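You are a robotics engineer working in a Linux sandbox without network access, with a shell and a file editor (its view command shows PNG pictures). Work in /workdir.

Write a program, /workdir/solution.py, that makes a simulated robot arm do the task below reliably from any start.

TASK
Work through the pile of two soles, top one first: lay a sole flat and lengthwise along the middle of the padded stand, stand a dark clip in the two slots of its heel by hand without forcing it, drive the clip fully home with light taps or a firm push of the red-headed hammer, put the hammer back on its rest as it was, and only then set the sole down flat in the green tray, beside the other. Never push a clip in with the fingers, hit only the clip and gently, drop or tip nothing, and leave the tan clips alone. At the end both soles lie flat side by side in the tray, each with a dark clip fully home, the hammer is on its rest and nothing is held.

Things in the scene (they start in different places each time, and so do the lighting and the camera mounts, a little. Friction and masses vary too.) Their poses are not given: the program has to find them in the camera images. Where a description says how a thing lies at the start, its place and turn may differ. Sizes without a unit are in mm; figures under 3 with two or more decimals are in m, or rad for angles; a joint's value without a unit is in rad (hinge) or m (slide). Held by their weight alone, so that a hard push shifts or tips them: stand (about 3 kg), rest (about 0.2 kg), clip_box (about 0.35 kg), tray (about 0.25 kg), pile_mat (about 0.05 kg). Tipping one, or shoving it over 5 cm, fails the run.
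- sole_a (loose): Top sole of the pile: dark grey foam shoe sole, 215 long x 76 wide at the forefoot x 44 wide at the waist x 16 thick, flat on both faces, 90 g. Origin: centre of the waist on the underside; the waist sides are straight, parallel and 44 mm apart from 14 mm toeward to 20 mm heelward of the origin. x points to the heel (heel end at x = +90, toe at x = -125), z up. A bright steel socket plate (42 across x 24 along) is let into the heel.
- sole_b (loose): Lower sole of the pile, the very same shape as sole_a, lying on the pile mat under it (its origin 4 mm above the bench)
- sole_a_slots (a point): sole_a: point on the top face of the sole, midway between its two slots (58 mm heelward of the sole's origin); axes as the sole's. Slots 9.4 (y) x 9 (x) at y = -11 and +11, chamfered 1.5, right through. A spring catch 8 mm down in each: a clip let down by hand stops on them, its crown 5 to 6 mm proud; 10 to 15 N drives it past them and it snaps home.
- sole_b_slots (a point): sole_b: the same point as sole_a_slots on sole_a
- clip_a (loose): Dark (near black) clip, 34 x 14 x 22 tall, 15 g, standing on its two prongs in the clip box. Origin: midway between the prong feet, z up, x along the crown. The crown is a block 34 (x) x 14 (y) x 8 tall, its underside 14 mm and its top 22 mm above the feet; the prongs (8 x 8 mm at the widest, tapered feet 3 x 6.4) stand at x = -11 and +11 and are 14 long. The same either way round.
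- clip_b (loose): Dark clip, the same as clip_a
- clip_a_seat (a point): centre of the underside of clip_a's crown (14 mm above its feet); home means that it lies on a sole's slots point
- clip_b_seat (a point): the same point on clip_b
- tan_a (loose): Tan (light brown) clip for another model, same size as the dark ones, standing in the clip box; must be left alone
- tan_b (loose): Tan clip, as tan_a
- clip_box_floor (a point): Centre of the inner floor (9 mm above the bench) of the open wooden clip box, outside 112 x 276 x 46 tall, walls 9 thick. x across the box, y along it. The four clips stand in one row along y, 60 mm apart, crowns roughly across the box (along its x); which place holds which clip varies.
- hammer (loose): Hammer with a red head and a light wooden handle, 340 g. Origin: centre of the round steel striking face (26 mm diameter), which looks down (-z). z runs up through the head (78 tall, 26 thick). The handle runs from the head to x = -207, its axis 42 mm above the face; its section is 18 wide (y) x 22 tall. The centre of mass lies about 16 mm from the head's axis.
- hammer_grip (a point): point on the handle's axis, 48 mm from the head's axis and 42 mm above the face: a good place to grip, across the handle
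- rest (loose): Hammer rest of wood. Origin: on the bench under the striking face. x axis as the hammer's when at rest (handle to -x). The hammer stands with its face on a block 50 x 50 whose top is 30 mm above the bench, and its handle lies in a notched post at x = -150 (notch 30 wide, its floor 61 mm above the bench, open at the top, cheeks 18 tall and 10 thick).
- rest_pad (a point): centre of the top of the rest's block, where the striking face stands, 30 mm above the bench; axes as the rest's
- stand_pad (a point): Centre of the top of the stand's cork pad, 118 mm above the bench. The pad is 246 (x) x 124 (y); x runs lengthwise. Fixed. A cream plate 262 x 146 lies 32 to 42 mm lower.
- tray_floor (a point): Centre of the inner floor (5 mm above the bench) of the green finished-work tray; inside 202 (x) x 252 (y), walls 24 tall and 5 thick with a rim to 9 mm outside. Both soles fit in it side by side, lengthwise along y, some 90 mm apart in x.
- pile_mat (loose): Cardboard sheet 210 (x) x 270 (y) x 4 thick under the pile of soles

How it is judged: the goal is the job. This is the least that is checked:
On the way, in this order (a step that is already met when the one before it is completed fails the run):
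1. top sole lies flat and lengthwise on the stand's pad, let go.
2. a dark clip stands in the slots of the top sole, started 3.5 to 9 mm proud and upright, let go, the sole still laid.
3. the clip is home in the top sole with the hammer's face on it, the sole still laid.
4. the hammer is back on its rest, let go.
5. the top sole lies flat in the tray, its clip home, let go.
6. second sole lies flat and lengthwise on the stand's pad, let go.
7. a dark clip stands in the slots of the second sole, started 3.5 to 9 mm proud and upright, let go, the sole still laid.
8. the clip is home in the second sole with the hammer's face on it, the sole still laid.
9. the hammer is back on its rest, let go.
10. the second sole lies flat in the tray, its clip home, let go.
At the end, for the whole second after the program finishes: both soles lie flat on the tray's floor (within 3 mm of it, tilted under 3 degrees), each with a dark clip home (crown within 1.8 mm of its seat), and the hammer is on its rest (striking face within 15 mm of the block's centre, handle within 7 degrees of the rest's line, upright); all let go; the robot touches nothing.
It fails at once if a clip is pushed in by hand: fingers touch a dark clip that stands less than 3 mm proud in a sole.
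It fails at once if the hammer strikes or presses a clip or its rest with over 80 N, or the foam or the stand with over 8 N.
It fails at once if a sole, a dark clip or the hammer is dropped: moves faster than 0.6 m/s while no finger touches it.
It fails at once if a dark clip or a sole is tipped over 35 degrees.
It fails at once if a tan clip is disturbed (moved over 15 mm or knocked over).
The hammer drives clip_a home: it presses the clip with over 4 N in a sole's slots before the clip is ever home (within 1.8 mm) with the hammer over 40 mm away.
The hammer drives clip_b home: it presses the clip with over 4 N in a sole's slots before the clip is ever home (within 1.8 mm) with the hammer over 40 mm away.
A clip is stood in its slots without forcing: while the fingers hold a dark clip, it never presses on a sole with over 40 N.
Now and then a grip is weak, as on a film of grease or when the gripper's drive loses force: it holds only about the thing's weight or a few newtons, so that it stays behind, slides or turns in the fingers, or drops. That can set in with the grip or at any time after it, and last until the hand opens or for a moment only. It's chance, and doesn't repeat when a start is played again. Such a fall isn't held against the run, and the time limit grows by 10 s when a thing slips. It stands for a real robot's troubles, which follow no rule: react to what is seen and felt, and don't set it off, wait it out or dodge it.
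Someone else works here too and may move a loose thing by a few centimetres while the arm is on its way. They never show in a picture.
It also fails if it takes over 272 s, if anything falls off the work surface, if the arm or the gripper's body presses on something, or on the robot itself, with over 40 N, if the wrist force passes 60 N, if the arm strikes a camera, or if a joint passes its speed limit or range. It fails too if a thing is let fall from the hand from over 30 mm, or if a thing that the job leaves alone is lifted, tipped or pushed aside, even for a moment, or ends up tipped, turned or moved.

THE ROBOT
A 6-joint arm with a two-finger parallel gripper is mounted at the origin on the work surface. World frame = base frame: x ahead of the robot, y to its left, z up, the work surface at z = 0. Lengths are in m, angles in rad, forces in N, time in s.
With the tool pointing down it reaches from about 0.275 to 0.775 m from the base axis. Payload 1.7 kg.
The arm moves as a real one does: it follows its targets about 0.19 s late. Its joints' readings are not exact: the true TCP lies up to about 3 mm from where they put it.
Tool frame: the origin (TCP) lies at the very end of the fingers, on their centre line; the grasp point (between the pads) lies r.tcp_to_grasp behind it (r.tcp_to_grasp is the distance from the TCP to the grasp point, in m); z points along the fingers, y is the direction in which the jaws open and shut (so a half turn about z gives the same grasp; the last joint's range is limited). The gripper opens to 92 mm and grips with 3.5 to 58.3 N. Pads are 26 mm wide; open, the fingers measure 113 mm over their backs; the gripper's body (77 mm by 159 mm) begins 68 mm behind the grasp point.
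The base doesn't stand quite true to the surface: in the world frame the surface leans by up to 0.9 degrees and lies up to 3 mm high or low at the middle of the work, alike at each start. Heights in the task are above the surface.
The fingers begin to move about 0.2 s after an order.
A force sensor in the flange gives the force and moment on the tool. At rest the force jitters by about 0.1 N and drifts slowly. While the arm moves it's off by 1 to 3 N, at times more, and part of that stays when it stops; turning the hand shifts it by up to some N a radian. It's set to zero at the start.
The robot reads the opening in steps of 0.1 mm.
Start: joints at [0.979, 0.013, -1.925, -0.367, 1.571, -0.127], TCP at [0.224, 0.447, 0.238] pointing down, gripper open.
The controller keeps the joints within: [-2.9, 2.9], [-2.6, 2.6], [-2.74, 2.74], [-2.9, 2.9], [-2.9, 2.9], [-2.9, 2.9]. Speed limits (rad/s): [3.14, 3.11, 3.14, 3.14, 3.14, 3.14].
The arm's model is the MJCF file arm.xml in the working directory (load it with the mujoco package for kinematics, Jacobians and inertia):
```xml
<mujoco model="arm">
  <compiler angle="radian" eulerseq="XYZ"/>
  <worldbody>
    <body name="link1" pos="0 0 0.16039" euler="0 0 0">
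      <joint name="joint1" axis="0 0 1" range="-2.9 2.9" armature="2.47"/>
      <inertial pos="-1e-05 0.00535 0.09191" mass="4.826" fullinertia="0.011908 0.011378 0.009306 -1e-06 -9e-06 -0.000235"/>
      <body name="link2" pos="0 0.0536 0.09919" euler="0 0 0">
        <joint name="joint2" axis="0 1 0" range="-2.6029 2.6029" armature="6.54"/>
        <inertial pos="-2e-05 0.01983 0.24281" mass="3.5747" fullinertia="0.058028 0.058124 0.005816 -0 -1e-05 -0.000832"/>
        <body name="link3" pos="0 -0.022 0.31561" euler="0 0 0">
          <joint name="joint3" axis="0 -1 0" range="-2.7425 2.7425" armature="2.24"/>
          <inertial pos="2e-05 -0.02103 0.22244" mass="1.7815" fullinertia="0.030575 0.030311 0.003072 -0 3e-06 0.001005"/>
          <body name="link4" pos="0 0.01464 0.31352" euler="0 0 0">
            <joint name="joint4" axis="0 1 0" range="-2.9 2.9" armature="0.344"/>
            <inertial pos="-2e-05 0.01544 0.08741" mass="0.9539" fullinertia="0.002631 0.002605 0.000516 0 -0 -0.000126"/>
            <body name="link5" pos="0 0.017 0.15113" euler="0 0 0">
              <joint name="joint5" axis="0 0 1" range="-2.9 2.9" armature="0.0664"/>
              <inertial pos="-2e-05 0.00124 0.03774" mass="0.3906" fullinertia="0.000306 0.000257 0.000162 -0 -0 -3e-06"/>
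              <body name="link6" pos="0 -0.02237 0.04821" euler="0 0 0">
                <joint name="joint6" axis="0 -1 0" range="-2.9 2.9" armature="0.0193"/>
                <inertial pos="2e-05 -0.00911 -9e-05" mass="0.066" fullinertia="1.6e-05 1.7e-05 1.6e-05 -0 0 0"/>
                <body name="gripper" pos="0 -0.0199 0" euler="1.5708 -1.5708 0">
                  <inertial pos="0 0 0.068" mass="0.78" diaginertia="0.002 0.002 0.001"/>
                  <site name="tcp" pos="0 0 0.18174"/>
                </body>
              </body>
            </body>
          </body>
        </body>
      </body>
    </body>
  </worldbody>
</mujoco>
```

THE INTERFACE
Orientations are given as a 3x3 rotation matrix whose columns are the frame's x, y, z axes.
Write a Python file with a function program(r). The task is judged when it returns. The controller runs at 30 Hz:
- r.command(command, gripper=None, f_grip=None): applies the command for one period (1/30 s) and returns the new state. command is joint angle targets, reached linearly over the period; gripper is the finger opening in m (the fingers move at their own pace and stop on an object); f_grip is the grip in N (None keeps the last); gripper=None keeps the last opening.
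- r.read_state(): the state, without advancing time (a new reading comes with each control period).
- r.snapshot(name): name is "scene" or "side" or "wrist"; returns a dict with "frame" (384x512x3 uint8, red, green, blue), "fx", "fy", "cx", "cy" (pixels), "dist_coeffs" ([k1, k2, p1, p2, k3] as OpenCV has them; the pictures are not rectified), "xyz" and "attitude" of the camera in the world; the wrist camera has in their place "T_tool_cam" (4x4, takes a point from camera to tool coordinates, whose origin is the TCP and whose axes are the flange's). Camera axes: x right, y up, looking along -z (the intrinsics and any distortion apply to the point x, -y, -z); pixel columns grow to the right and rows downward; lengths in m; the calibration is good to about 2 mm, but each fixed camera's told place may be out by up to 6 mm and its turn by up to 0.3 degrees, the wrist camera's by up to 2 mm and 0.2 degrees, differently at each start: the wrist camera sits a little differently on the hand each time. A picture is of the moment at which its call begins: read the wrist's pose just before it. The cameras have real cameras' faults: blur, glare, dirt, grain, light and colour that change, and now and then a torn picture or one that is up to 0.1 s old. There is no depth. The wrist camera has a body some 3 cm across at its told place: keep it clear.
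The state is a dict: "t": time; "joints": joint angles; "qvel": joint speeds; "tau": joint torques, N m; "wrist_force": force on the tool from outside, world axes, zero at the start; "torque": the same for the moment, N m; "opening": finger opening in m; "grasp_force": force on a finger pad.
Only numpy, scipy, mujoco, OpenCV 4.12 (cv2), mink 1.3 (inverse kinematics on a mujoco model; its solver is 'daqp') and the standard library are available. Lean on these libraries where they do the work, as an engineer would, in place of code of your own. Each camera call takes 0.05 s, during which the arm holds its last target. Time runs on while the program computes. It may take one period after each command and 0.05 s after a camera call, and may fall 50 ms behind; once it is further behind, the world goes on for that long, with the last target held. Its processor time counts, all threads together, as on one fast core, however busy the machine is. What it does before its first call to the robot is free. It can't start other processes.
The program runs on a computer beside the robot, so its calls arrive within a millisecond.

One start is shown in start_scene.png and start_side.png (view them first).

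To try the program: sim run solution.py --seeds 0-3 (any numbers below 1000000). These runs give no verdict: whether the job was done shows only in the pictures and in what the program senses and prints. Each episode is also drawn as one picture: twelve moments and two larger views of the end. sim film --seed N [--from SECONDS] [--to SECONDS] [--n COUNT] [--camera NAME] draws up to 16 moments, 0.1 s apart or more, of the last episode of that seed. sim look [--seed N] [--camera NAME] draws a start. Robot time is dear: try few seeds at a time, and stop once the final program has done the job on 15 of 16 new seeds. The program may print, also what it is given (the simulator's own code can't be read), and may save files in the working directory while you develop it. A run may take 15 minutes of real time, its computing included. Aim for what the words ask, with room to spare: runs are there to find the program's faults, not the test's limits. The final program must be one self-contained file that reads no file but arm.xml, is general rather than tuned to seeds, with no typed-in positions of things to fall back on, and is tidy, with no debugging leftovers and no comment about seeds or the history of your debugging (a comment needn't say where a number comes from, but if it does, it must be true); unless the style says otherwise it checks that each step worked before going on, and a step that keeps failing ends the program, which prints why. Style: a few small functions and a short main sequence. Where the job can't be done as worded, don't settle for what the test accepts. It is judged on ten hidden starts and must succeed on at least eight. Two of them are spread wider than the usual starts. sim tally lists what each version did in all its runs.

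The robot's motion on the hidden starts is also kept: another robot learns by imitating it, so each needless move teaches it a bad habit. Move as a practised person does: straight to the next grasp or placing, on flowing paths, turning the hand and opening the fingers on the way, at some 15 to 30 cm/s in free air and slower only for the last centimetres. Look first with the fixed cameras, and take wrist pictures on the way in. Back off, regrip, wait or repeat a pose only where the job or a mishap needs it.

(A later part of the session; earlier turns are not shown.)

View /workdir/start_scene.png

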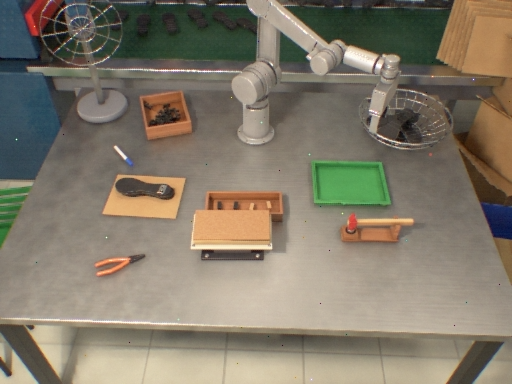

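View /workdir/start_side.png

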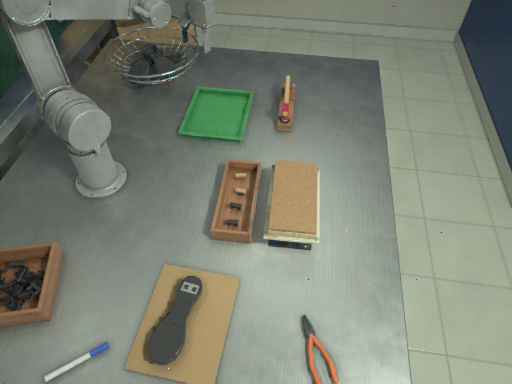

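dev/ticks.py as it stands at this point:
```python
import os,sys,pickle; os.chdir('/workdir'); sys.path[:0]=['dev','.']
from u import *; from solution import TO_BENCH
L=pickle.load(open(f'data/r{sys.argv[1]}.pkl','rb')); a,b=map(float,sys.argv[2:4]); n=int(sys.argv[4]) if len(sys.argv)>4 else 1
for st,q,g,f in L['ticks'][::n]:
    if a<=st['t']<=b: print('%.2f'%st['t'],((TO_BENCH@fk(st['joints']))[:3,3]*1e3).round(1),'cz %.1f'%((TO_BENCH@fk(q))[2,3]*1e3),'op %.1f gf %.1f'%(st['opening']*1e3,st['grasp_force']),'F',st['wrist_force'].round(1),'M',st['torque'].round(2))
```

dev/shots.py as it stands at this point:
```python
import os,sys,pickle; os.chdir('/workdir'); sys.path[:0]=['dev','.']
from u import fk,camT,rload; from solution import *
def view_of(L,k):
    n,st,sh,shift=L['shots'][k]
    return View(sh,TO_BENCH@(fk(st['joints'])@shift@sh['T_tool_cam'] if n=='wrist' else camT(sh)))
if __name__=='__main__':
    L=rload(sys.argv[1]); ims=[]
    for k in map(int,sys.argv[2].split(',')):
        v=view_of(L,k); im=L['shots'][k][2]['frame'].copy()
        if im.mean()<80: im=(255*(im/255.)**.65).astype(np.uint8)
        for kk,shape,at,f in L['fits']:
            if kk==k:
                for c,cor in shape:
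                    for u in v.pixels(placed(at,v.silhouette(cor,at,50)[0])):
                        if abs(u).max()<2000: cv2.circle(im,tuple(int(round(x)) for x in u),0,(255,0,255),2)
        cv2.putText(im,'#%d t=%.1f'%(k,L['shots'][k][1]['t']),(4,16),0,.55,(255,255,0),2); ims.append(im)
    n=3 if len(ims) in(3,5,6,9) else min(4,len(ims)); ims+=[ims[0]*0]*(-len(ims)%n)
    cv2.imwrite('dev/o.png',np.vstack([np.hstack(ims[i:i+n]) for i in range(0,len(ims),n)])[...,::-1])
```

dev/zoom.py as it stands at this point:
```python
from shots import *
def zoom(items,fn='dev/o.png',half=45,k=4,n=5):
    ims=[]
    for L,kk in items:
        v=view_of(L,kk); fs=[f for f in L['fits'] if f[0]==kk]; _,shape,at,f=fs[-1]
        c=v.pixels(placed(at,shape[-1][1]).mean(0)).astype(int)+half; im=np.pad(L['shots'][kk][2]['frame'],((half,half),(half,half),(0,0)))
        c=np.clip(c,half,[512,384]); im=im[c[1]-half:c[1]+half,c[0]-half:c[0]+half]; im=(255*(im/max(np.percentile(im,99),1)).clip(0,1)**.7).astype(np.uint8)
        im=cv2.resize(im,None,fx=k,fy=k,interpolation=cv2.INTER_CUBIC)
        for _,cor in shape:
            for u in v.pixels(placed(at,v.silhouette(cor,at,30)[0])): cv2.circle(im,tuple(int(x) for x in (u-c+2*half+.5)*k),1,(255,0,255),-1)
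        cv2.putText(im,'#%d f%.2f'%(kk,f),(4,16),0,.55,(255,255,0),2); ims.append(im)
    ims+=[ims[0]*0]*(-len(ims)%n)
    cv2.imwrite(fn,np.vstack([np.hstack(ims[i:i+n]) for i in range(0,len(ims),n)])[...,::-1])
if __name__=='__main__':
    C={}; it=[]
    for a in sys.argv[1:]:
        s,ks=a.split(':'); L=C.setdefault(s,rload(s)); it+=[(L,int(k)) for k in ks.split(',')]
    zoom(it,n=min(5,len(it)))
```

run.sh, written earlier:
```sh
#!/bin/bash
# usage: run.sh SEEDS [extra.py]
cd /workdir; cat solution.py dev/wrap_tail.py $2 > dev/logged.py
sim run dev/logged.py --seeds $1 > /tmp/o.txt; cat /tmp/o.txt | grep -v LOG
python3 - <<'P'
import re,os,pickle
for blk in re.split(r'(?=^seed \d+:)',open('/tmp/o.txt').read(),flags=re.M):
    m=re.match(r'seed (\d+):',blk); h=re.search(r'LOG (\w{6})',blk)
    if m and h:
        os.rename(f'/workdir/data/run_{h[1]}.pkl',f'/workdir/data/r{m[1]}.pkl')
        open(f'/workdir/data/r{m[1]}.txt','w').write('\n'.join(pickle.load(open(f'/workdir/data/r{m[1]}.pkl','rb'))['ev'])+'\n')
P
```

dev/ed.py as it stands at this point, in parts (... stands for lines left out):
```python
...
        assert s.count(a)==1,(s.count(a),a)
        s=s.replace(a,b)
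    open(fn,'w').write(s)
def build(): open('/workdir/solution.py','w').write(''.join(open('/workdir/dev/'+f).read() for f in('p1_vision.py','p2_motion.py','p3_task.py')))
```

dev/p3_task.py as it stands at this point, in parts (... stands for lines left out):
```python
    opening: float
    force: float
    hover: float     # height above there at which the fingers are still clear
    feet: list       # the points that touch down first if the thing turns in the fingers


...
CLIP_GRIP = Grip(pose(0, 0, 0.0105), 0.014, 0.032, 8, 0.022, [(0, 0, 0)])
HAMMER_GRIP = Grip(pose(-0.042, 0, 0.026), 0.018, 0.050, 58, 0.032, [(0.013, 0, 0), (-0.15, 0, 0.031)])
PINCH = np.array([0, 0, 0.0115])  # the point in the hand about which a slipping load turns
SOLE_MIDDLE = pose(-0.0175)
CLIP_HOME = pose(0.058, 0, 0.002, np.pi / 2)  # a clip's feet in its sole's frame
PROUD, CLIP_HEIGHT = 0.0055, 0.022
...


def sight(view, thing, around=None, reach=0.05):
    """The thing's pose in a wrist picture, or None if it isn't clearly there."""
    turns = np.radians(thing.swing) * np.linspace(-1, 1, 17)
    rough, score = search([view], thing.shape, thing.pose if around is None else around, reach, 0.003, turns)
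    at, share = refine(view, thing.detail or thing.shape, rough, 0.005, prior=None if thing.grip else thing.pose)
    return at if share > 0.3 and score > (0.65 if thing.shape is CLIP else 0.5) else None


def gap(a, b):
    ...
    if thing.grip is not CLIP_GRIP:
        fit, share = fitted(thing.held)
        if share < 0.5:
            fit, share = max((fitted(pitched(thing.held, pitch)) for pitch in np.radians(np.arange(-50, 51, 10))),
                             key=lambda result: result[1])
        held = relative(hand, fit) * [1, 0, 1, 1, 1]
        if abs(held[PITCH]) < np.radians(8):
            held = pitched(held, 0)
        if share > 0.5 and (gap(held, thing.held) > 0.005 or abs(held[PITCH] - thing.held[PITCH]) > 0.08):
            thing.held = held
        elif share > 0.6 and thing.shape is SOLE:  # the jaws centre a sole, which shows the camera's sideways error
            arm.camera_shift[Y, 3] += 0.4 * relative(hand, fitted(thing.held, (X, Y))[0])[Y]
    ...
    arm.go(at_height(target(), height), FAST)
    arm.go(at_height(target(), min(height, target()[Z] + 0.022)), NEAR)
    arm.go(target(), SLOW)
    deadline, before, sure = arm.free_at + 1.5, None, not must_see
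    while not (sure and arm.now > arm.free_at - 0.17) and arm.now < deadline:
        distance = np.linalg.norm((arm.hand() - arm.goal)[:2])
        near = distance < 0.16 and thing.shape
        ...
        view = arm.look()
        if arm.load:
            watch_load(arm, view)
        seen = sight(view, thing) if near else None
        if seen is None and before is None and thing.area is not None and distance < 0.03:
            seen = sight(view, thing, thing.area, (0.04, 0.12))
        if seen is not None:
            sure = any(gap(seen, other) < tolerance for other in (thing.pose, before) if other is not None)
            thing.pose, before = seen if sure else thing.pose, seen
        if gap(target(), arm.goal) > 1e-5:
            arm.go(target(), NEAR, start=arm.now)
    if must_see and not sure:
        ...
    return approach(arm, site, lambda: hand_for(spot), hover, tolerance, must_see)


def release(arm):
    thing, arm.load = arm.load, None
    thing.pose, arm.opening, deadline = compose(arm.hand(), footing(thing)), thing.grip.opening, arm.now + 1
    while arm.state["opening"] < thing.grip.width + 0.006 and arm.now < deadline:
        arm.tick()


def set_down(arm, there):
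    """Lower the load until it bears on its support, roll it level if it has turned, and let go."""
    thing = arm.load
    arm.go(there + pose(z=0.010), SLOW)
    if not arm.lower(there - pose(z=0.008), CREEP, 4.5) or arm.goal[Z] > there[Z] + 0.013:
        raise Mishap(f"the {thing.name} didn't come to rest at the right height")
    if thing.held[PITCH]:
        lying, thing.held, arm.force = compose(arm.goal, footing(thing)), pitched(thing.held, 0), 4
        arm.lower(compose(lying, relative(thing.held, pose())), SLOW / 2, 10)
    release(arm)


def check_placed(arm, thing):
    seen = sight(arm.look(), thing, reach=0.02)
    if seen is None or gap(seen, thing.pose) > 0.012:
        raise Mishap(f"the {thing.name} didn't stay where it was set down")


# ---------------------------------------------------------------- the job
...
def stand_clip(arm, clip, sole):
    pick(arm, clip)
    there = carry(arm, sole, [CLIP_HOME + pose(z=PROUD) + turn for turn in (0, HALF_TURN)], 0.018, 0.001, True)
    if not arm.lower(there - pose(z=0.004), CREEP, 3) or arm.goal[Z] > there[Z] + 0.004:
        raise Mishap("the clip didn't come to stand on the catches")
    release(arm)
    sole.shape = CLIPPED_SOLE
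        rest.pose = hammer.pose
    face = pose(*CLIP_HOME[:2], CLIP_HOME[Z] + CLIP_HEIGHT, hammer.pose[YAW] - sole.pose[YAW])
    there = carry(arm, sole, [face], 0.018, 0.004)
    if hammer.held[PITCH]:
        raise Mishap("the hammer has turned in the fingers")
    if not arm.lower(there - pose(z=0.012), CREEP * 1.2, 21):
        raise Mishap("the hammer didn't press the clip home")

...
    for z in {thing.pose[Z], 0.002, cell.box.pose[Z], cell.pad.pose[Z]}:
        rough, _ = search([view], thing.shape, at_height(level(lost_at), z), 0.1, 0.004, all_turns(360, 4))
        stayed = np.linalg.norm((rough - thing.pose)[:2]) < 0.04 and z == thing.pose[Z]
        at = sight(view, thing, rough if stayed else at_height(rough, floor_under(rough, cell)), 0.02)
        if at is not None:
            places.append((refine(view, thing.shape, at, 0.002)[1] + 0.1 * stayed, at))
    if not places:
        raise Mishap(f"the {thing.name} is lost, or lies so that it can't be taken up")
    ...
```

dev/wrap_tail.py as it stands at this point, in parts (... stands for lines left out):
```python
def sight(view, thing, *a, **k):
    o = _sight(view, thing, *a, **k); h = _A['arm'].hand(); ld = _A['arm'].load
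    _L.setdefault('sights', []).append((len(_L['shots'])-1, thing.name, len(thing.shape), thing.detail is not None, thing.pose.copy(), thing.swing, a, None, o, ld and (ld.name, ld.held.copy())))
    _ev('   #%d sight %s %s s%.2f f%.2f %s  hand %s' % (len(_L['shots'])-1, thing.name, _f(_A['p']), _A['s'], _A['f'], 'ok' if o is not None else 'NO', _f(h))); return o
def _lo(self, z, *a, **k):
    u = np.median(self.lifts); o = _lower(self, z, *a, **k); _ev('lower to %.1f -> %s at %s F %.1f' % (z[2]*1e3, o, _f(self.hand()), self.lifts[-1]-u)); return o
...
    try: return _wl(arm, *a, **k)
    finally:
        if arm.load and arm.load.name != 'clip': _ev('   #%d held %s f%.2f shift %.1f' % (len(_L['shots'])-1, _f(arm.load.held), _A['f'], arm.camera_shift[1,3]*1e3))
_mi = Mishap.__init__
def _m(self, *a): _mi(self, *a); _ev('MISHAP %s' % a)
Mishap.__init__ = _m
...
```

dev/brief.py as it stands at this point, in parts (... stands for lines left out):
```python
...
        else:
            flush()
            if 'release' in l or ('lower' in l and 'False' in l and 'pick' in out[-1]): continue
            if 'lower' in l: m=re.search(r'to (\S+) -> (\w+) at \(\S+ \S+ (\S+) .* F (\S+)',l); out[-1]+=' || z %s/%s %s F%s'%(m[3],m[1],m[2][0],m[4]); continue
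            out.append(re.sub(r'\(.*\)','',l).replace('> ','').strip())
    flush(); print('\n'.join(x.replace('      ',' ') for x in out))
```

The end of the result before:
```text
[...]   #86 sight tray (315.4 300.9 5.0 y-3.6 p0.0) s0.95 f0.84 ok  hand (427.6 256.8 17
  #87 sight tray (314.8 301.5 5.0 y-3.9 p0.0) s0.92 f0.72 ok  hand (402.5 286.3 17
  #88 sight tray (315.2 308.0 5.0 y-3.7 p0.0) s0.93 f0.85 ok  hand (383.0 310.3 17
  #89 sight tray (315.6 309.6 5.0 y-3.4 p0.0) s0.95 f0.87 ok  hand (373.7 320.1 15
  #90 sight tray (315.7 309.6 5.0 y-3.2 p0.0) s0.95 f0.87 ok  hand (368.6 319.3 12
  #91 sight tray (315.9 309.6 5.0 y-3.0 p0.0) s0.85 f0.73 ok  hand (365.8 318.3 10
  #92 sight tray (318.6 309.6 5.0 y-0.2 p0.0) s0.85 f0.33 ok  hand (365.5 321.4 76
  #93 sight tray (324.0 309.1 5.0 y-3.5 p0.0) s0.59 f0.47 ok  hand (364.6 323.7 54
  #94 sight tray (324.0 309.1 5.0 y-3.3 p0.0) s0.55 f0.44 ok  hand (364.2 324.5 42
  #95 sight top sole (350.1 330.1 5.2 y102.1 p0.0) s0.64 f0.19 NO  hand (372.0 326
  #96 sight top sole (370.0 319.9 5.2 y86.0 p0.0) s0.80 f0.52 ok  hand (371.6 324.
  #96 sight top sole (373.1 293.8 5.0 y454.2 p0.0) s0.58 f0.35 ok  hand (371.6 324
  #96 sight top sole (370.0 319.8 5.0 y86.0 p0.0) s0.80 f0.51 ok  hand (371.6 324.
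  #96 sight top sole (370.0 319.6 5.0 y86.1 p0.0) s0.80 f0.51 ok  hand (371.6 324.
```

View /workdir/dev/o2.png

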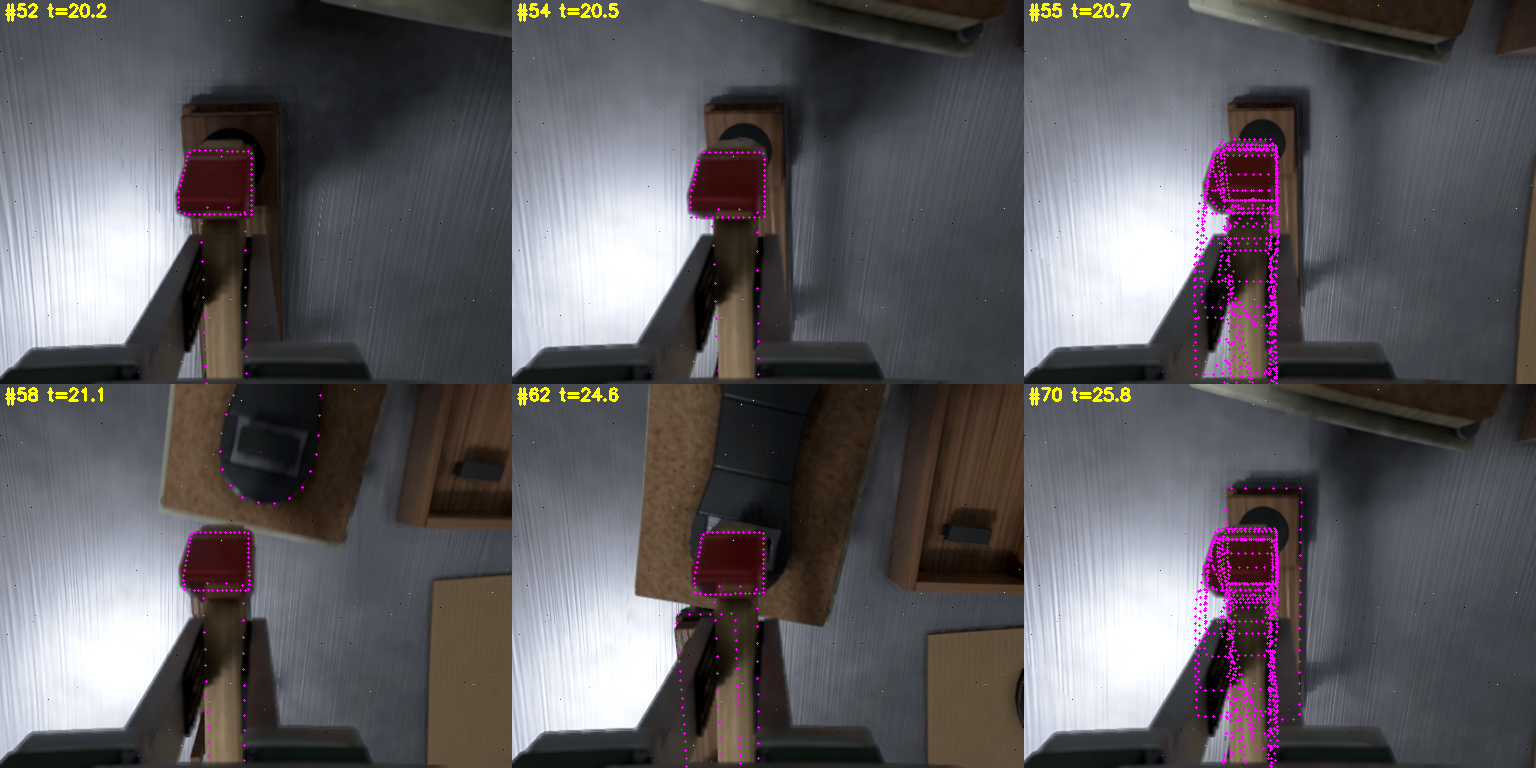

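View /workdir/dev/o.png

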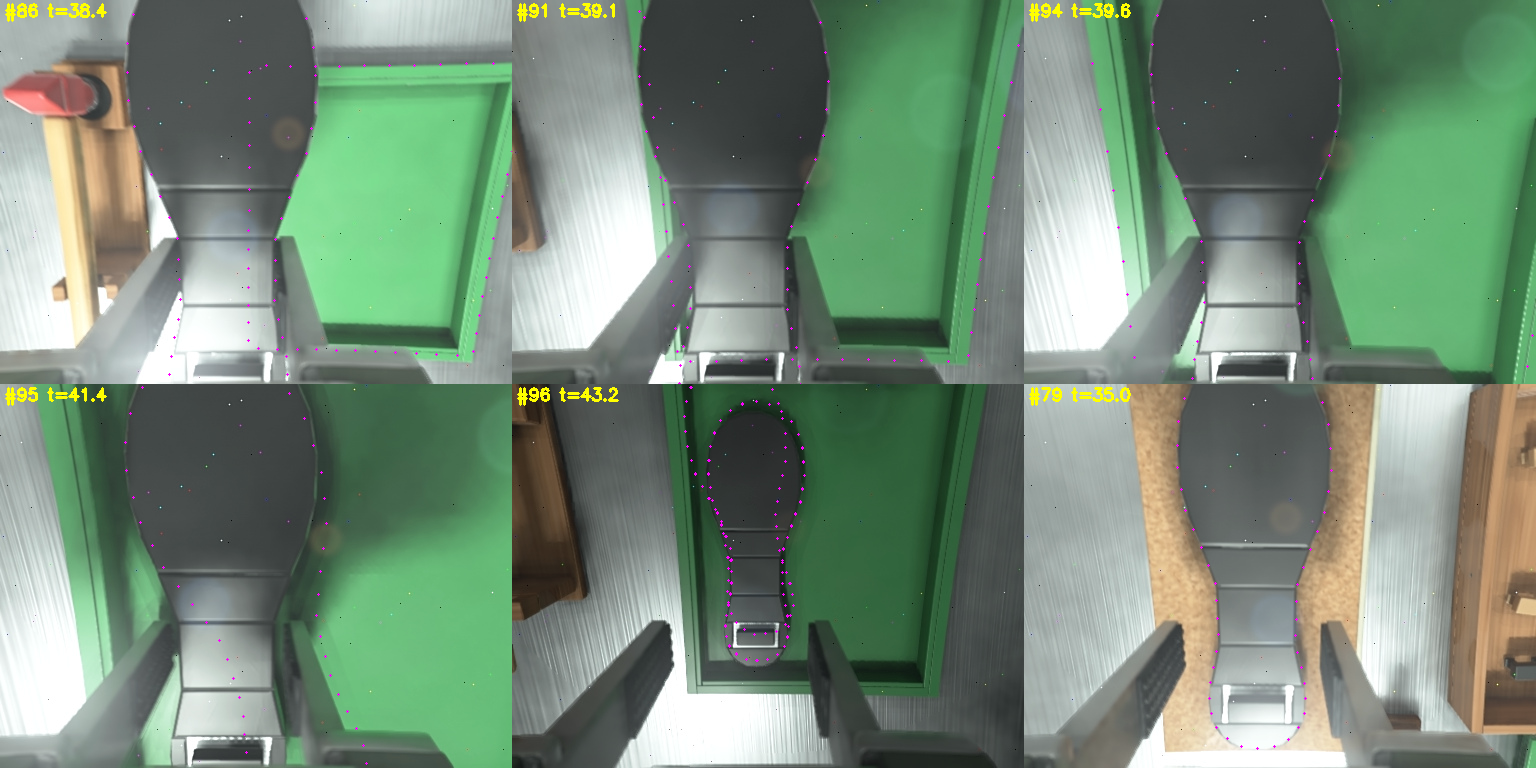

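```bash
cd /workdir/dev && python3 ticks.py 3 21.9 24.2 5 | cut -c1-85; python3 - <<'E'
from ed import *
rep('p3_task.py',
'''    """The thing's pose in a wrist picture, or None if it isn't clearly there."""''','''    """The thing's pose in a wrist picture and the score of the match, which is 0 if it isn't clearly there."""''',
'''    return at if share > 0.3 and score > (0.65 if thing.shape is CLIP else 0.5) else None
''','''    return at, score if share > 0.3 and score > (0.65 if thing.shape is CLIP else 0.5) else 0
''',
'''            fit, share = max((fitted(pitched(thing.held, pitch)) for pitch in np.radians(np.arange(-50, 51, 10))),
                             key=lambda result: result[1])
        held = relative(hand, fit) * [1, 0, 1, 1, 1]
        if abs(held[PITCH]) < np.radians(8):
            held = pitched(held, 0)
        if share > 0.5 and (gap(held, thing.held) > 0.005 or abs(held[PITCH] - thing.held[PITCH]) > 0.08):
''','''            turned = [pitched(thing.held, pitch) for pitch in np.sign(thing.grip.feet[0][X]) * all_turns(60, 12)]
            fit, share = max(map(fitted, turned), key=lambda result: result[1])
        held = relative(hand, fit) * [1, 0, 1, 1, 1]
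        if share > 0.55 and (gap(held, thing.held) > 0.006 or abs(held[PITCH] - thing.held[PITCH]) > 0.1):
''',
"    feet: list       # the points that touch down first if the thing turns in the fingers","    feet: list       # the points that touch down first if it turns in the fingers, the heavy end first",
'''    deadline, before, sure = arm.free_at + 1.5, None, not must_see
''','''    deadline, before, best, sure = arm.free_at + 1.5, thing.pose, 0, not must_see
''',
'''        seen = sight(view, thing) if near else None
        if seen is None and before is None and thing.area is not None and distance < 0.03:
            seen = sight(view, thing, thing.area, (0.04, 0.12))
        if seen is not None:
            sure = any(gap(seen, other) < tolerance for other in (thing.pose, before) if other is not None)
            thing.pose, before = seen if sure else thing.pose, seen
''','''        seen, score = sight(view, thing) if near else (None, 0)
        if not (score or best) and thing.area is not None and distance < 0.03:
            seen, score = sight(view, thing, thing.area, (0.04, 0.12))
        if score > 0.75 * best:  # a sighting counts once another bears it out
            sure = min(gap(seen, thing.pose), gap(seen, before)) < tolerance
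            thing.pose, before, best = seen if sure else thing.pose, seen, max(best, score)
''',
'''def set_down(arm, there):''','''def feel_down(arm, there, beyond, force):
    """Creep down until the load meets a force; returns how far above its expected pose that was, or None."""
    slid = max(0, -footing(arm.load)[Z] - arm.load.grip.tcp[Z])
    return arm.goal[Z] - there[Z] if arm.lower(there - pose(z=slid + beyond), CREEP, force) else None


def set_down(arm, there):''',
'''    if not arm.lower(there - pose(z=0.008), CREEP, 4.5) or arm.goal[Z] > there[Z] + 0.013:
''','''    early = feel_down(arm, there, 0.008, 4.5)
    if early is None or early > 0.013:
''',
"    if thing.held[PITCH]:\n        lying","    if abs(thing.held[PITCH]) > TURNED:\n        lying",
'''    seen = sight(arm.look(), thing, reach=0.02)
    if seen is None or gap(seen, thing.pose) > 0.012:
        raise Mishap(f"the {thing.name} didn't stay where it was set down")
''','''    for _ in range(3):
        at, share = refine(arm.look(), thing.shape, thing.pose, 0.008, (X, Y))
        if share > 0.3:
            thing.pose = at
            return
    raise Mishap(f"the {thing.name} didn't stay where it was set down")
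''',
'''    if not arm.lower(there - pose(z=0.004), CREEP, 3) or arm.goal[Z] > there[Z] + 0.004:
''','''    early = feel_down(arm, there, 0.004, 3)
    if early is None or early > 0.004:
''',
"    if hammer.held[PITCH]:","    if abs(hammer.held[PITCH]) > TURNED:",
"    if not arm.lower(there - pose(z=0.012), CREEP * 1.2, 21):","    if feel_down(arm, there, 0.012, 21) is None:",
"SOLE_MIDDLE =","TURNED = np.radians(12)           # a load that has turned less than this still counts as level\nSOLE_MIDDLE =",
'''        at = sight(view, thing, rough if stayed else at_height(rough, floor_under(rough, cell)), 0.02)
        if at is not None:
''','''        at, score = sight(view, thing, rough if stayed else at_height(rough, floor_under(rough, cell)), 0.02)
        if score:
''',
'''def release(arm):
    thing, arm.load = arm.load, None
    thing.pose, arm.opening, deadline = compose(arm.hand(), footing(thing)), thing.grip.opening, arm.now + 1
''','''def release(arm, z):
    thing, arm.load = arm.load, None
    thing.pose = at_height(compose(arm.hand(), footing(thing)), z)
    arm.opening, deadline = thing.grip.opening, arm.now + 1
''',
'''    thing = arm.load
    arm.go(there + pose(z=0.010), SLOW)
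''','''    thing, floor = arm.load, there[Z] + footing(arm.load)[Z]
    arm.go(there + pose(z=0.010), SLOW)
''',
"SLOW / 2, 10)\n    release(arm)","SLOW / 2, 10)\n    release(arm, floor)",
"    release(arm)\n    sole.shape","    release(arm, sole.pose[Z] + CLIP_HOME[Z] + PROUD)\n    sole.shape")
build()
rep('wrap_tail.py',"'ok' if o is not None else 'NO'","'ok' if o[1] else 'NO'",
"_mi = Mishap","""_cp = check_placed
def check_placed(arm, t):
    p = t.pose.copy()
    try: return _cp(arm, t)
    finally: _ev('check %s #%d f%.2f moved %.1f' % (t.name, len(_L['shots'])-1, _A['f'], 1e3*np.linalg.norm((_A['p']-p)[:2])))
_mi = Mishap""")
rep('brief.py',"            if 'lower' in l:","            if 'check' in l: out[-1]+=' || chk '+l[l.index('#'):]; continue\n            if 'lower' in l:")
E
cd ..; dev/run.sh 3-5; python3 dev/brief.py 3 4 5
```

```text
22.03 [639.8 111.2 198.7] cz 196.1 op 17.8 gf 58.0 F [-1.3 -2.5 -3.8] M [ 0.04  0.03 
22.20 [639.9 111.1 196.4] cz 193.9 op 17.8 gf 58.0 F [-1.6 -2.7 -3.5] M [ 0.03  0.04 
22.37 [639.8 111.  194.1] cz 191.7 op 17.8 gf 58.0 F [-1.4 -2.6 -3.3] M [ 0.04  0.04 
22.53 [639.8 111.  191.9] cz 189.5 op 17.8 gf 58.0 F [-1.1 -3.3 -3.6] M [ 0.03  0.04 
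22.70 [639.8 111.  189.6] cz 187.3 op 17.8 gf 58.0 F [-1.7 -2.7 -3.2] M [ 0.03  0.04 
22.87 [639.8 111.  187.4] cz 185.1 op 17.8 gf 58.0 F [-1.3 -2.5 -4. ] M [ 0.04  0.03 
23.03 [639.8 111.  185.2] cz 182.9 op 17.8 gf 58.0 F [-0.8 -3.2 -3.3] M [ 0.02  0.03 
23.20 [639.8 111.  183. ] cz 180.7 op 17.8 gf 58.0 F [-1.  -2.4 -3.7] M [ 0.04  0.04 
23.37 [639.8 111.  180.8] cz 178.5 op 17.8 gf 58.0 F [-0.9 -3.3 -3.2] M [ 0.03  0.03 
23.53 [640.  111.  178.9] cz 176.3 op 17.8 gf 58.0 F [-1.8 -3.3 -1.7] M [-0.2   0.11 
23.70 [640.9 111.  178.3] cz 174.1 op 17.8 gf 58.0 F [-3.2 -2.8  3.8] M [-0.36  0.4  
23.87 [641.1 111.  176.7] cz 172.5 op 17.8 gf 58.0 F [-2.2 -2.2  1. ] M [-0.09  0.21 
24.03 [640.6 111.  173.9] cz 172.0 op 17.8 gf 58.0 F [-3.  -3.1  5.3] M [-0.49  0.36 
24.20 [640.9 111.  173.9] cz 172.1 op 17.8 gf 58.0 F [-3.  -3.1  5.5] M [-0.52  0.38 
seed 3: ran (76.17 s, 0.25 s of it while the program computed)
  peaks (forces smoothed over 0.04 s; joint_speed as a share of its limit): {'wrist_N': 21.26, 'joint_speed': 0.66}; upsets: ['stand was moved 25 mm at 5.1 s']
  printed:
seed 4: ran (87.78 s, 0.48 s of it while the program computed)
  peaks (forces smoothed over 0.04 s; joint_speed as a share of its limit): {'wrist_N': 20.0, 'joint_speed': 0.64}
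  printed:
    the second sole slipped out of the fingers; trying again
seed 5: ran (87.04 s, 0.42 s of it while the program computed)
  peaks (forces smoothed over 0.04 s; joint_speed as a share of its limit): {'wrist_N': 20.4, 'joint_speed': 0.61}
  printed:
    the hammer slipped out of the fingers; trying again
seed 3 drawn, picture: /workdir/pics/film_31_3.png
seed 4 drawn, picture: /workdir/pics/film_31_4.png
seed 5 drawn, picture: /workdir/pics/film_31_5.png
3 run
== seed 3
0.28 pick top sole #4-11 ++++++++ s0.82 f0.97 dev 0 1 1 1 1 1 0
3.37 carry pad #19-22 ++++ s0.91 f0.77 dev 1 1 0 | held -2.0,-4.5,p0.0 fmin 0.90 sh -0.7 || z 122.0/114.5 T F6.4 || chk #23 f0.96 moved 0.6
8.08 pick clip #24-34 ..+++++++++ s0.81 f0.81 dev 5 1 0 1 1 1 0 0
11.98 carry top sole #35-38 ++++ s0.88 f0.85 dev 1 1 0
14.08 WEAK clip gf 3.9
15.12 WEAK clip gf 3.1 || z 133.8/132.0 T F4.2
16.42 pick hammer #39-49 +++++++++++ s0.84 f0.61 dev 8 8 5 4 4 3 5 2 3 1
20.13 carry top sole #50-58 ......+++ s0.92 f0.95 dev 12 1 | held 42.0,-26.0,p0.0 fmin 0.67 sh -0.7 || z 167.7/156.0 T F21.6
24.15 pick hammer
24.15 carry rest #59-68 .....+++++ s0.93 f0.89 dev 2 1 0 0 | held 42.0,-26.0,p0.0 fmin 0.65 sh -0.7 || z 56.3/48.0 T F6.6 || chk #69 f0.53 moved 1.9
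27.75 pick top sole #70-73 ++++ s0.89 f0.87 dev 0 1 0
30.80 carry tray #79-86 ++++++++ s0.82 f0.56 dev 8 8 9 9 9 6 2 | held 2.0,-4.5,p0.0 fmin 0.85 sh -0.7 || z 10.1/1.5 T F6.0 || chk #87 f0.89 moved 1.0
35.48 pick second sole #90-97 ++++++++ s0.87 f0.89 dev 2 1 1 0 0 0 0
40.87 carry pad #105-108 .+++ s0.96 f0.70 dev 0 1 | held 2.0,-4.5,p0.0 fmin 0.58 sh -0.4 || z 122.3/114.5 T F5.3 || chk #109 f0.88 moved 1.1
45.45 pick clip #110-118 ++.++++++ s0.80 f0.79 dev 2 2 1 1 1 0 3
49.08 carry second sole #119-123 +++++ s0.87 f0.85 dev 2 1 1 0 || z 135.7/132.0 T F3.5
53.33 pick hammer #124-131 ++++++++ s0.87 f0.65 dev 5 4 3 2 1 4 0
56.87 carry second sole #132-140 ......+++ s0.93 f0.93 dev 6 0 | held 42.0,-26.0,p0.0>40.3,-38.0,p0.2 fmin 0.63 sh -0.4
58.95 WEAK hammer gf 37.4 || z 174.9/156.0 T F21.4
61.32 pick hammer
61.32 carry rest #141-151 .....++++++ s0.90 f0.89 dev 1 1 1 1 0 | held 40.2,-30.7,p3.1>39.3,-36.9,p0.0>28.4,-35.8,p13.8 fmin 0.36 sh -0.4 || z 64.1/48.0 T F4.9 || z 59.1/52.8 T F10.2 || chk #152 f0.48 moved 1.2
66.13 pick second sole #153-156 ++++ s0.90 f0.86 dev 0 1 1
69.18 carry tray #162-169 ++++++++ s0.67 f0.58 dev 14 4 4 4 4 1 0 | held 2.0,-4.5,p0.0 fmin 0.73 sh -0.4 || z 10.3/1.5 T F5.2 || chk #170 f0.91 moved 0.9
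== seed 4
0.28 pick top sole #4-11 ++++++++ s0.75 f0.95 dev 1 1 2 2 1 0 1
5.67 carry pad #18-22 +++++ s0.95 f0.48 dev 2 2 1 0 | held 2.0,-4.5,p0.0 fmin 0.17 sh -1.2 || z 122.1/114.5 T F6.0 || chk #23 f0.65 moved 1.7
10.15 pick clip #24-32 +++++++++ s0.85 f0.68 dev 46 46 52 48 48 48 1 1
13.98 carry top sole #33-36 ++++ s0.83 f0.82 dev 1 1 0 || z 135.6/132.0 T F4.5
18.32 pick hammer #37-43 +++++++ s0.88 f0.46 dev 3 3 0 1 1 2
22.10 carry top sole #48-51 ++++ s0.90 f0.86 dev 3 2 1 | held 39.7,-34.4,p-1.5>37.1,-28.3,p2.3 fmin 0.63 sh -1.2 || z 167.7/156.0 T F21.3
26.90 pick hammer
26.90 carry rest #55-61 +++++++ s0.93 f0.88 dev 1 0 0 1 2 0 | held 37.1,-28.3,p2.3>36.1,-38.5,p1.6 fmin 0.61 sh -1.2 || z 56.3/48.0 T F7.1 || chk #62 f0.58 moved 3.1
32.10 pick top sole #63-66 ++++ s0.93 f0.86 dev 2 1 0
35.58 carry tray #73-81 +++++++++ s0.85 f0.32 dev 9 12 11 10 9 9 9 0 | held 2.0,-4.5,p0.0 fmin 0.74 sh -1.2 || z 10.1/1.5 T F8.6 || chk #82 f0.70 moved 1.5
40.67 pick second sole #85-92 ++++++++ s0.84 f0.90 dev 2 2 1 1 1 0 0
46.12 carry pad
46.28 WEAK second sole gf 5.7 | held 2.0,-4.5,p0.0 fmin 0.51 sh -1.1
46.53 MISHAP the second sole slipped out of the fingers
46.53 recover second sole
46.90 relocate second sole #94-94 +.++ s0.82 f0.90 dev 1 0
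47.73 pick second sole #95-100 ++++++ s0.87 f0.91 dev 0 0 0 0 0
50.17 carry pad #108-111 ++++ s0.96 f0.41 dev 5 4 3 | held 2.0,-4.5,p0.0 fmin 0.51 sh -0.9 || z 122.1/114.5 T F5.3 || chk #112 f0.68 moved 2.0
54.66 pick clip #113-120 ++++++++ s0.74 f0.67 dev 3 2 2 1 2 2 1
58.34 carry second sole #121-124 ++++ s0.84 f0.82 dev 1 1 0 || z 135.5/132.0 T F3.8
62.74 pick hammer #125-130 ++++++ s0.87 f0.59 dev 4 1 1 0 4
66.51 carry second sole #135-138 ++++ s0.87 f0.85 dev 6 4 3 | held 42.0,-26.0,p0.0 fmin 0.60 sh -0.9 || z 167.7/156.0 T F21.2
71.04 pick hammer
71.04 carry rest #142-148 +++++++ s0.94 f0.88 dev 1 1 1 1 1 0 | held 42.0,-26.0,p0.0 fmin 0.59 sh -0.9 || z 56.3/48.0 T F6.8 || chk #149 f0.57 moved 1.4
75.08 pick second sole #150-154 +++++ s0.93 f0.82 dev 2 2 1 0
78.67 carry tray #162-180 +++++++++++++++++++ s0.65 f0.56 dev 1 0 2 4 3 3 0 0 0 0 0 0 0 0 0 0 0 0 | held 2.0,-4.5,p0.0 fmin 0.73 sh -0.9 || z 10.3/1.5 T F7.9 || chk #181 f0.77 moved 1.0
== seed 5
0.32 pick top sole #4-14 +++++++++++ s0.81 f0.92 dev 1 1 1 1 1 0 0 0 1 1
3.32 carry pad #23-26 ++++ s0.96 f0.83 dev 3 2 1 | held -2.0,-4.5,p0.0 fmin 0.86 sh -1.7 || z 121.9/114.5 T F5.3 || chk #27 f0.91 moved 0.5
8.22 pick clip #28-35 ++++++++ s0.89 f0.72 dev 1 1 1 1 1 1 0
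11.77 carry top sole #36-39 ++++ s0.88 f0.85 dev 1 1 0 || z 135.7/132.0 T F3.9
16.10 pick hammer #40-46 +++++++ s0.92 f0.76 dev 2 2 2 0 1 2
19.75 carry top sole | held 40.4,-35.9,p2.8 fmin 0.73 sh -1.7
19.88 WEAK hammer gf 25.9 | held 40.4,-35.9,p2.8 fmin 0.63 sh -1.7
20.27 MISHAP the hammer slipped out of the fingers
20.27 recover hammer
20.63 relocate hammer #50-50 ++++ s0.85 f0.76 dev 3 0 0
21.33 pick hammer #51-56 ++++++ s0.91 f0.80 dev 1 1 1 1 0
24.05 carry top sole #64-67 ++++ s0.96 f0.96 dev 1 4 1 | held 41.0,-38.4,p1.5>40.0,-32.4,p4.3 fmin 0.74 sh -1.7 || z 167.7/156.0 T F21.5
29.03 pick hammer
29.03 carry rest #73-79 +++++++ s0.94 f0.89 dev 1 1 1 1 0 0 | held 40.0,-32.4,p4.3>39.7,-40.8,p3.1 fmin 0.70 sh -1.7 || z 56.3/48.0 T F6.3 || chk #80 f0.72 moved 3.7
34.23 pick top sole #81-85 +++++ s0.98 f0.84 dev 1 1 1 0
37.53 carry tray #92-99 ++++++++ s0.93 f0.39 dev 10 10 10 10 10 4 0 | held 2.0,-4.5,p0.0 fmin 0.90 sh -1.7 || z 10.5/1.5 T F6.0 || chk #100 f0.85 moved 1.3
42.50 pick second sole #103-111 +++++++++ s0.86 f0.88 dev 1 1 1 0 0 1 0 0
48.63 carry pad #120-123 ++++ s0.97 f0.43 dev 2 2 2 | held 2.0,-4.5,p0.0 fmin 0.52 sh -1.1 || z 122.2/114.5 T F5.5 || chk #124 f0.73 moved 1.8
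53.50 pick clip #125-132 ++++++++ s0.91 f0.74 dev 1 1 3 1 1 0 0
57.25 carry second sole #133-137 +++++ s0.83 f0.88 dev 1 1 1 0 || z 135.4/132.0 T F3.4
61.80 pick hammer #138-144 .++++++ s0.92 f0.77 dev 0 3 2 2 2
65.45 carry second sole #151-154 .+++ s0.94 f0.96 dev 8 4 | held 41.3,-35.0,p-0.9>40.4,-41.2,p3.5 fmin 0.62 sh -1.1 || z 167.7/156.0 T F21.2
71.08 pick hammer
71.08 carry rest #160-166 +++++++ s0.95 f0.89 dev 1 1 1 1 0 0 | held 40.4,-41.2,p3.5>39.5,-35.1,p5.9>38.9,-41.8,p5.4 fmin 0.68 sh -1.1 || z 56.3/48.0 T F4.6 || chk #167 f0.72 moved 5.6
76.42 pick second sole #168-172 +++++ s0.98 f0.85 dev 1 1 1 0
79.72 carry tray #179-187 +++++++++ s0.75 f0.61 dev 1 8 8 8 8 4 4 0 | held 2.0,-4.5,p0.0 fmin 0.80 sh -1.1 || z 10.6/1.5 T F4.6 || chk #188 f0.85 moved 0.6
```

View /workdir/pics/film_31_4.png

```bash
cd /workdir && python3 dev/shots.py 4 24,28,29,30,31,32,81,165,180; cp dev/o.png dev/o2.png; cd dev; python3 zoom.py 5:47,60,66,73,79 4:44,48,55,60,61 3:141,151;  grep -E "#(7[3-9]|8[01]) sight" ../data/r4.txt | cut -c9-100; grep -E "#(2[4-9]|3[012]) sight" ../data/r4.txt | cut -c9-100
```

View /workdir/dev/o2.png

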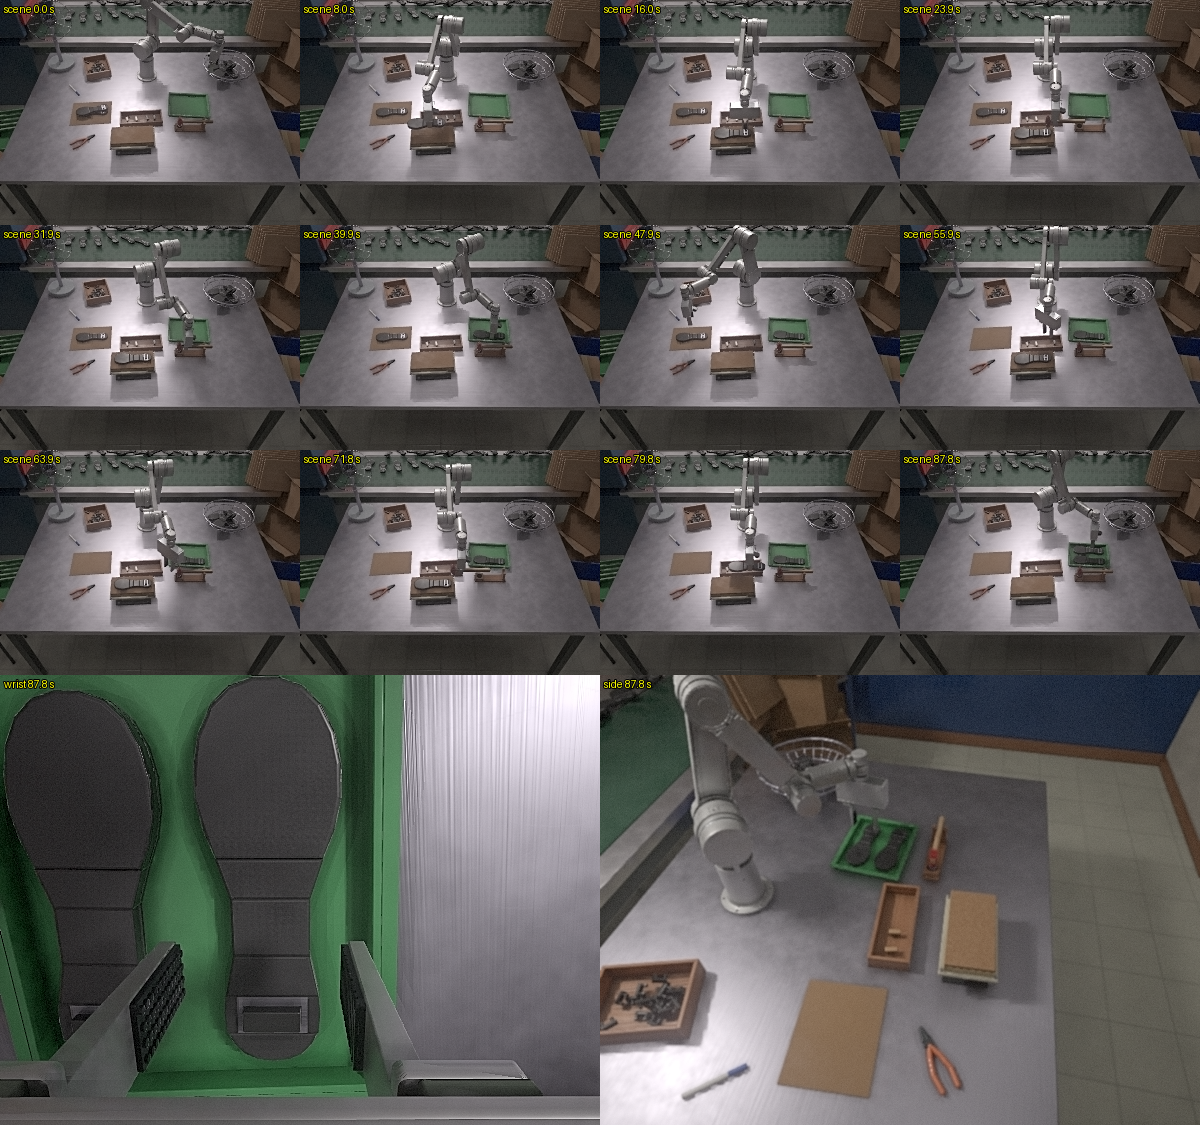

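```text
  #73 sight tray (351.4 289.0 5.0 y-3.4 p0.0) s0.95 f0.92 ok  hand (455.1 226.8 176.8 y-92.5
  #74 sight tray (337.5 290.7 5.0 y-3.4 p0.0) s0.95 f0.89 ok  hand (430.1 257.0 176.8 y-93.1
  #75 sight tray (337.2 291.4 5.0 y-3.3 p0.0) s0.94 f0.74 ok  hand (406.2 286.2 175.6 y-93.6
  #76 sight tray (337.6 297.2 5.0 y-3.2 p0.0) s0.96 f0.89 ok  hand (391.8 305.2 168.4 y-93.9
  #77 sight tray (338.0 298.1 5.0 y-3.0 p0.0) s0.96 f0.88 ok  hand (387.0 310.2 145.4 y-93.9
  #78 sight tray (338.3 298.1 5.0 y-2.7 p0.0) s0.88 f0.83 ok  hand (385.9 309.9 118.2 y-93.9
  #79 sight tray (338.5 298.1 5.0 y-2.5 p0.0) s0.89 f0.62 ok  hand (385.8 310.2 91.3 y-93.6 
  #80 sight tray (347.4 297.1 5.0 y-6.0 p0.0) s0.90 f0.36 ok  hand (387.1 311.3 66.1 y-93.5 
  #81 sight tray (347.1 297.1 5.0 y-6.6 p0.0) s0.85 f0.32 ok  hand (386.0 312.3 47.5 y-93.3 
  #24 sight clip (467.0 57.8 9.0 y1.7 p0.0) s0.85 f0.80 ok  hand (576.7 3.4 174.0 y-41.3 p0.
  #25 sight clip (467.8 58.3 9.0 y2.0 p0.0) s0.77 f0.68 ok  hand (547.0 17.1 174.1 y-29.4 p0
  #26 sight clip (451.4 59.3 9.0 y7.0 p0.0) s0.84 f0.66 ok  hand (516.4 31.3 173.8 y-16.9 p0
  #27 sight clip (467.2 59.8 9.0 y2.8 p0.0) s0.84 f0.80 ok  hand (488.2 45.2 172.3 y-5.7 p0.
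  #28 sight clip (466.8 60.0 9.0 y4.4 p0.0) s0.85 f0.81 ok  hand (473.4 54.5 161.7 y0.3 p0.0
  #29 sight clip (466.8 59.8 9.0 y3.6 p0.0) s0.83 f0.80 ok  hand (471.1 57.7 140.9 y1.7 p0.0
  #30 sight clip (472.3 12.0 9.0 y18.2 p0.0) s0.85 f0.76 ok  hand (470.5 58.5 113.2 y2.2 p0.
  #31 sight clip (472.7 12.0 9.0 y18.1 p0.0) s0.84 f0.75 ok  hand (469.8 59.2 87.2 y3.1 p0.0
  #32 sight clip (473.6 12.4 9.0 y18.7 p0.0) s0.85 f0.68 ok  hand (469.1 59.8 68.5 y3.6 p0.0
```

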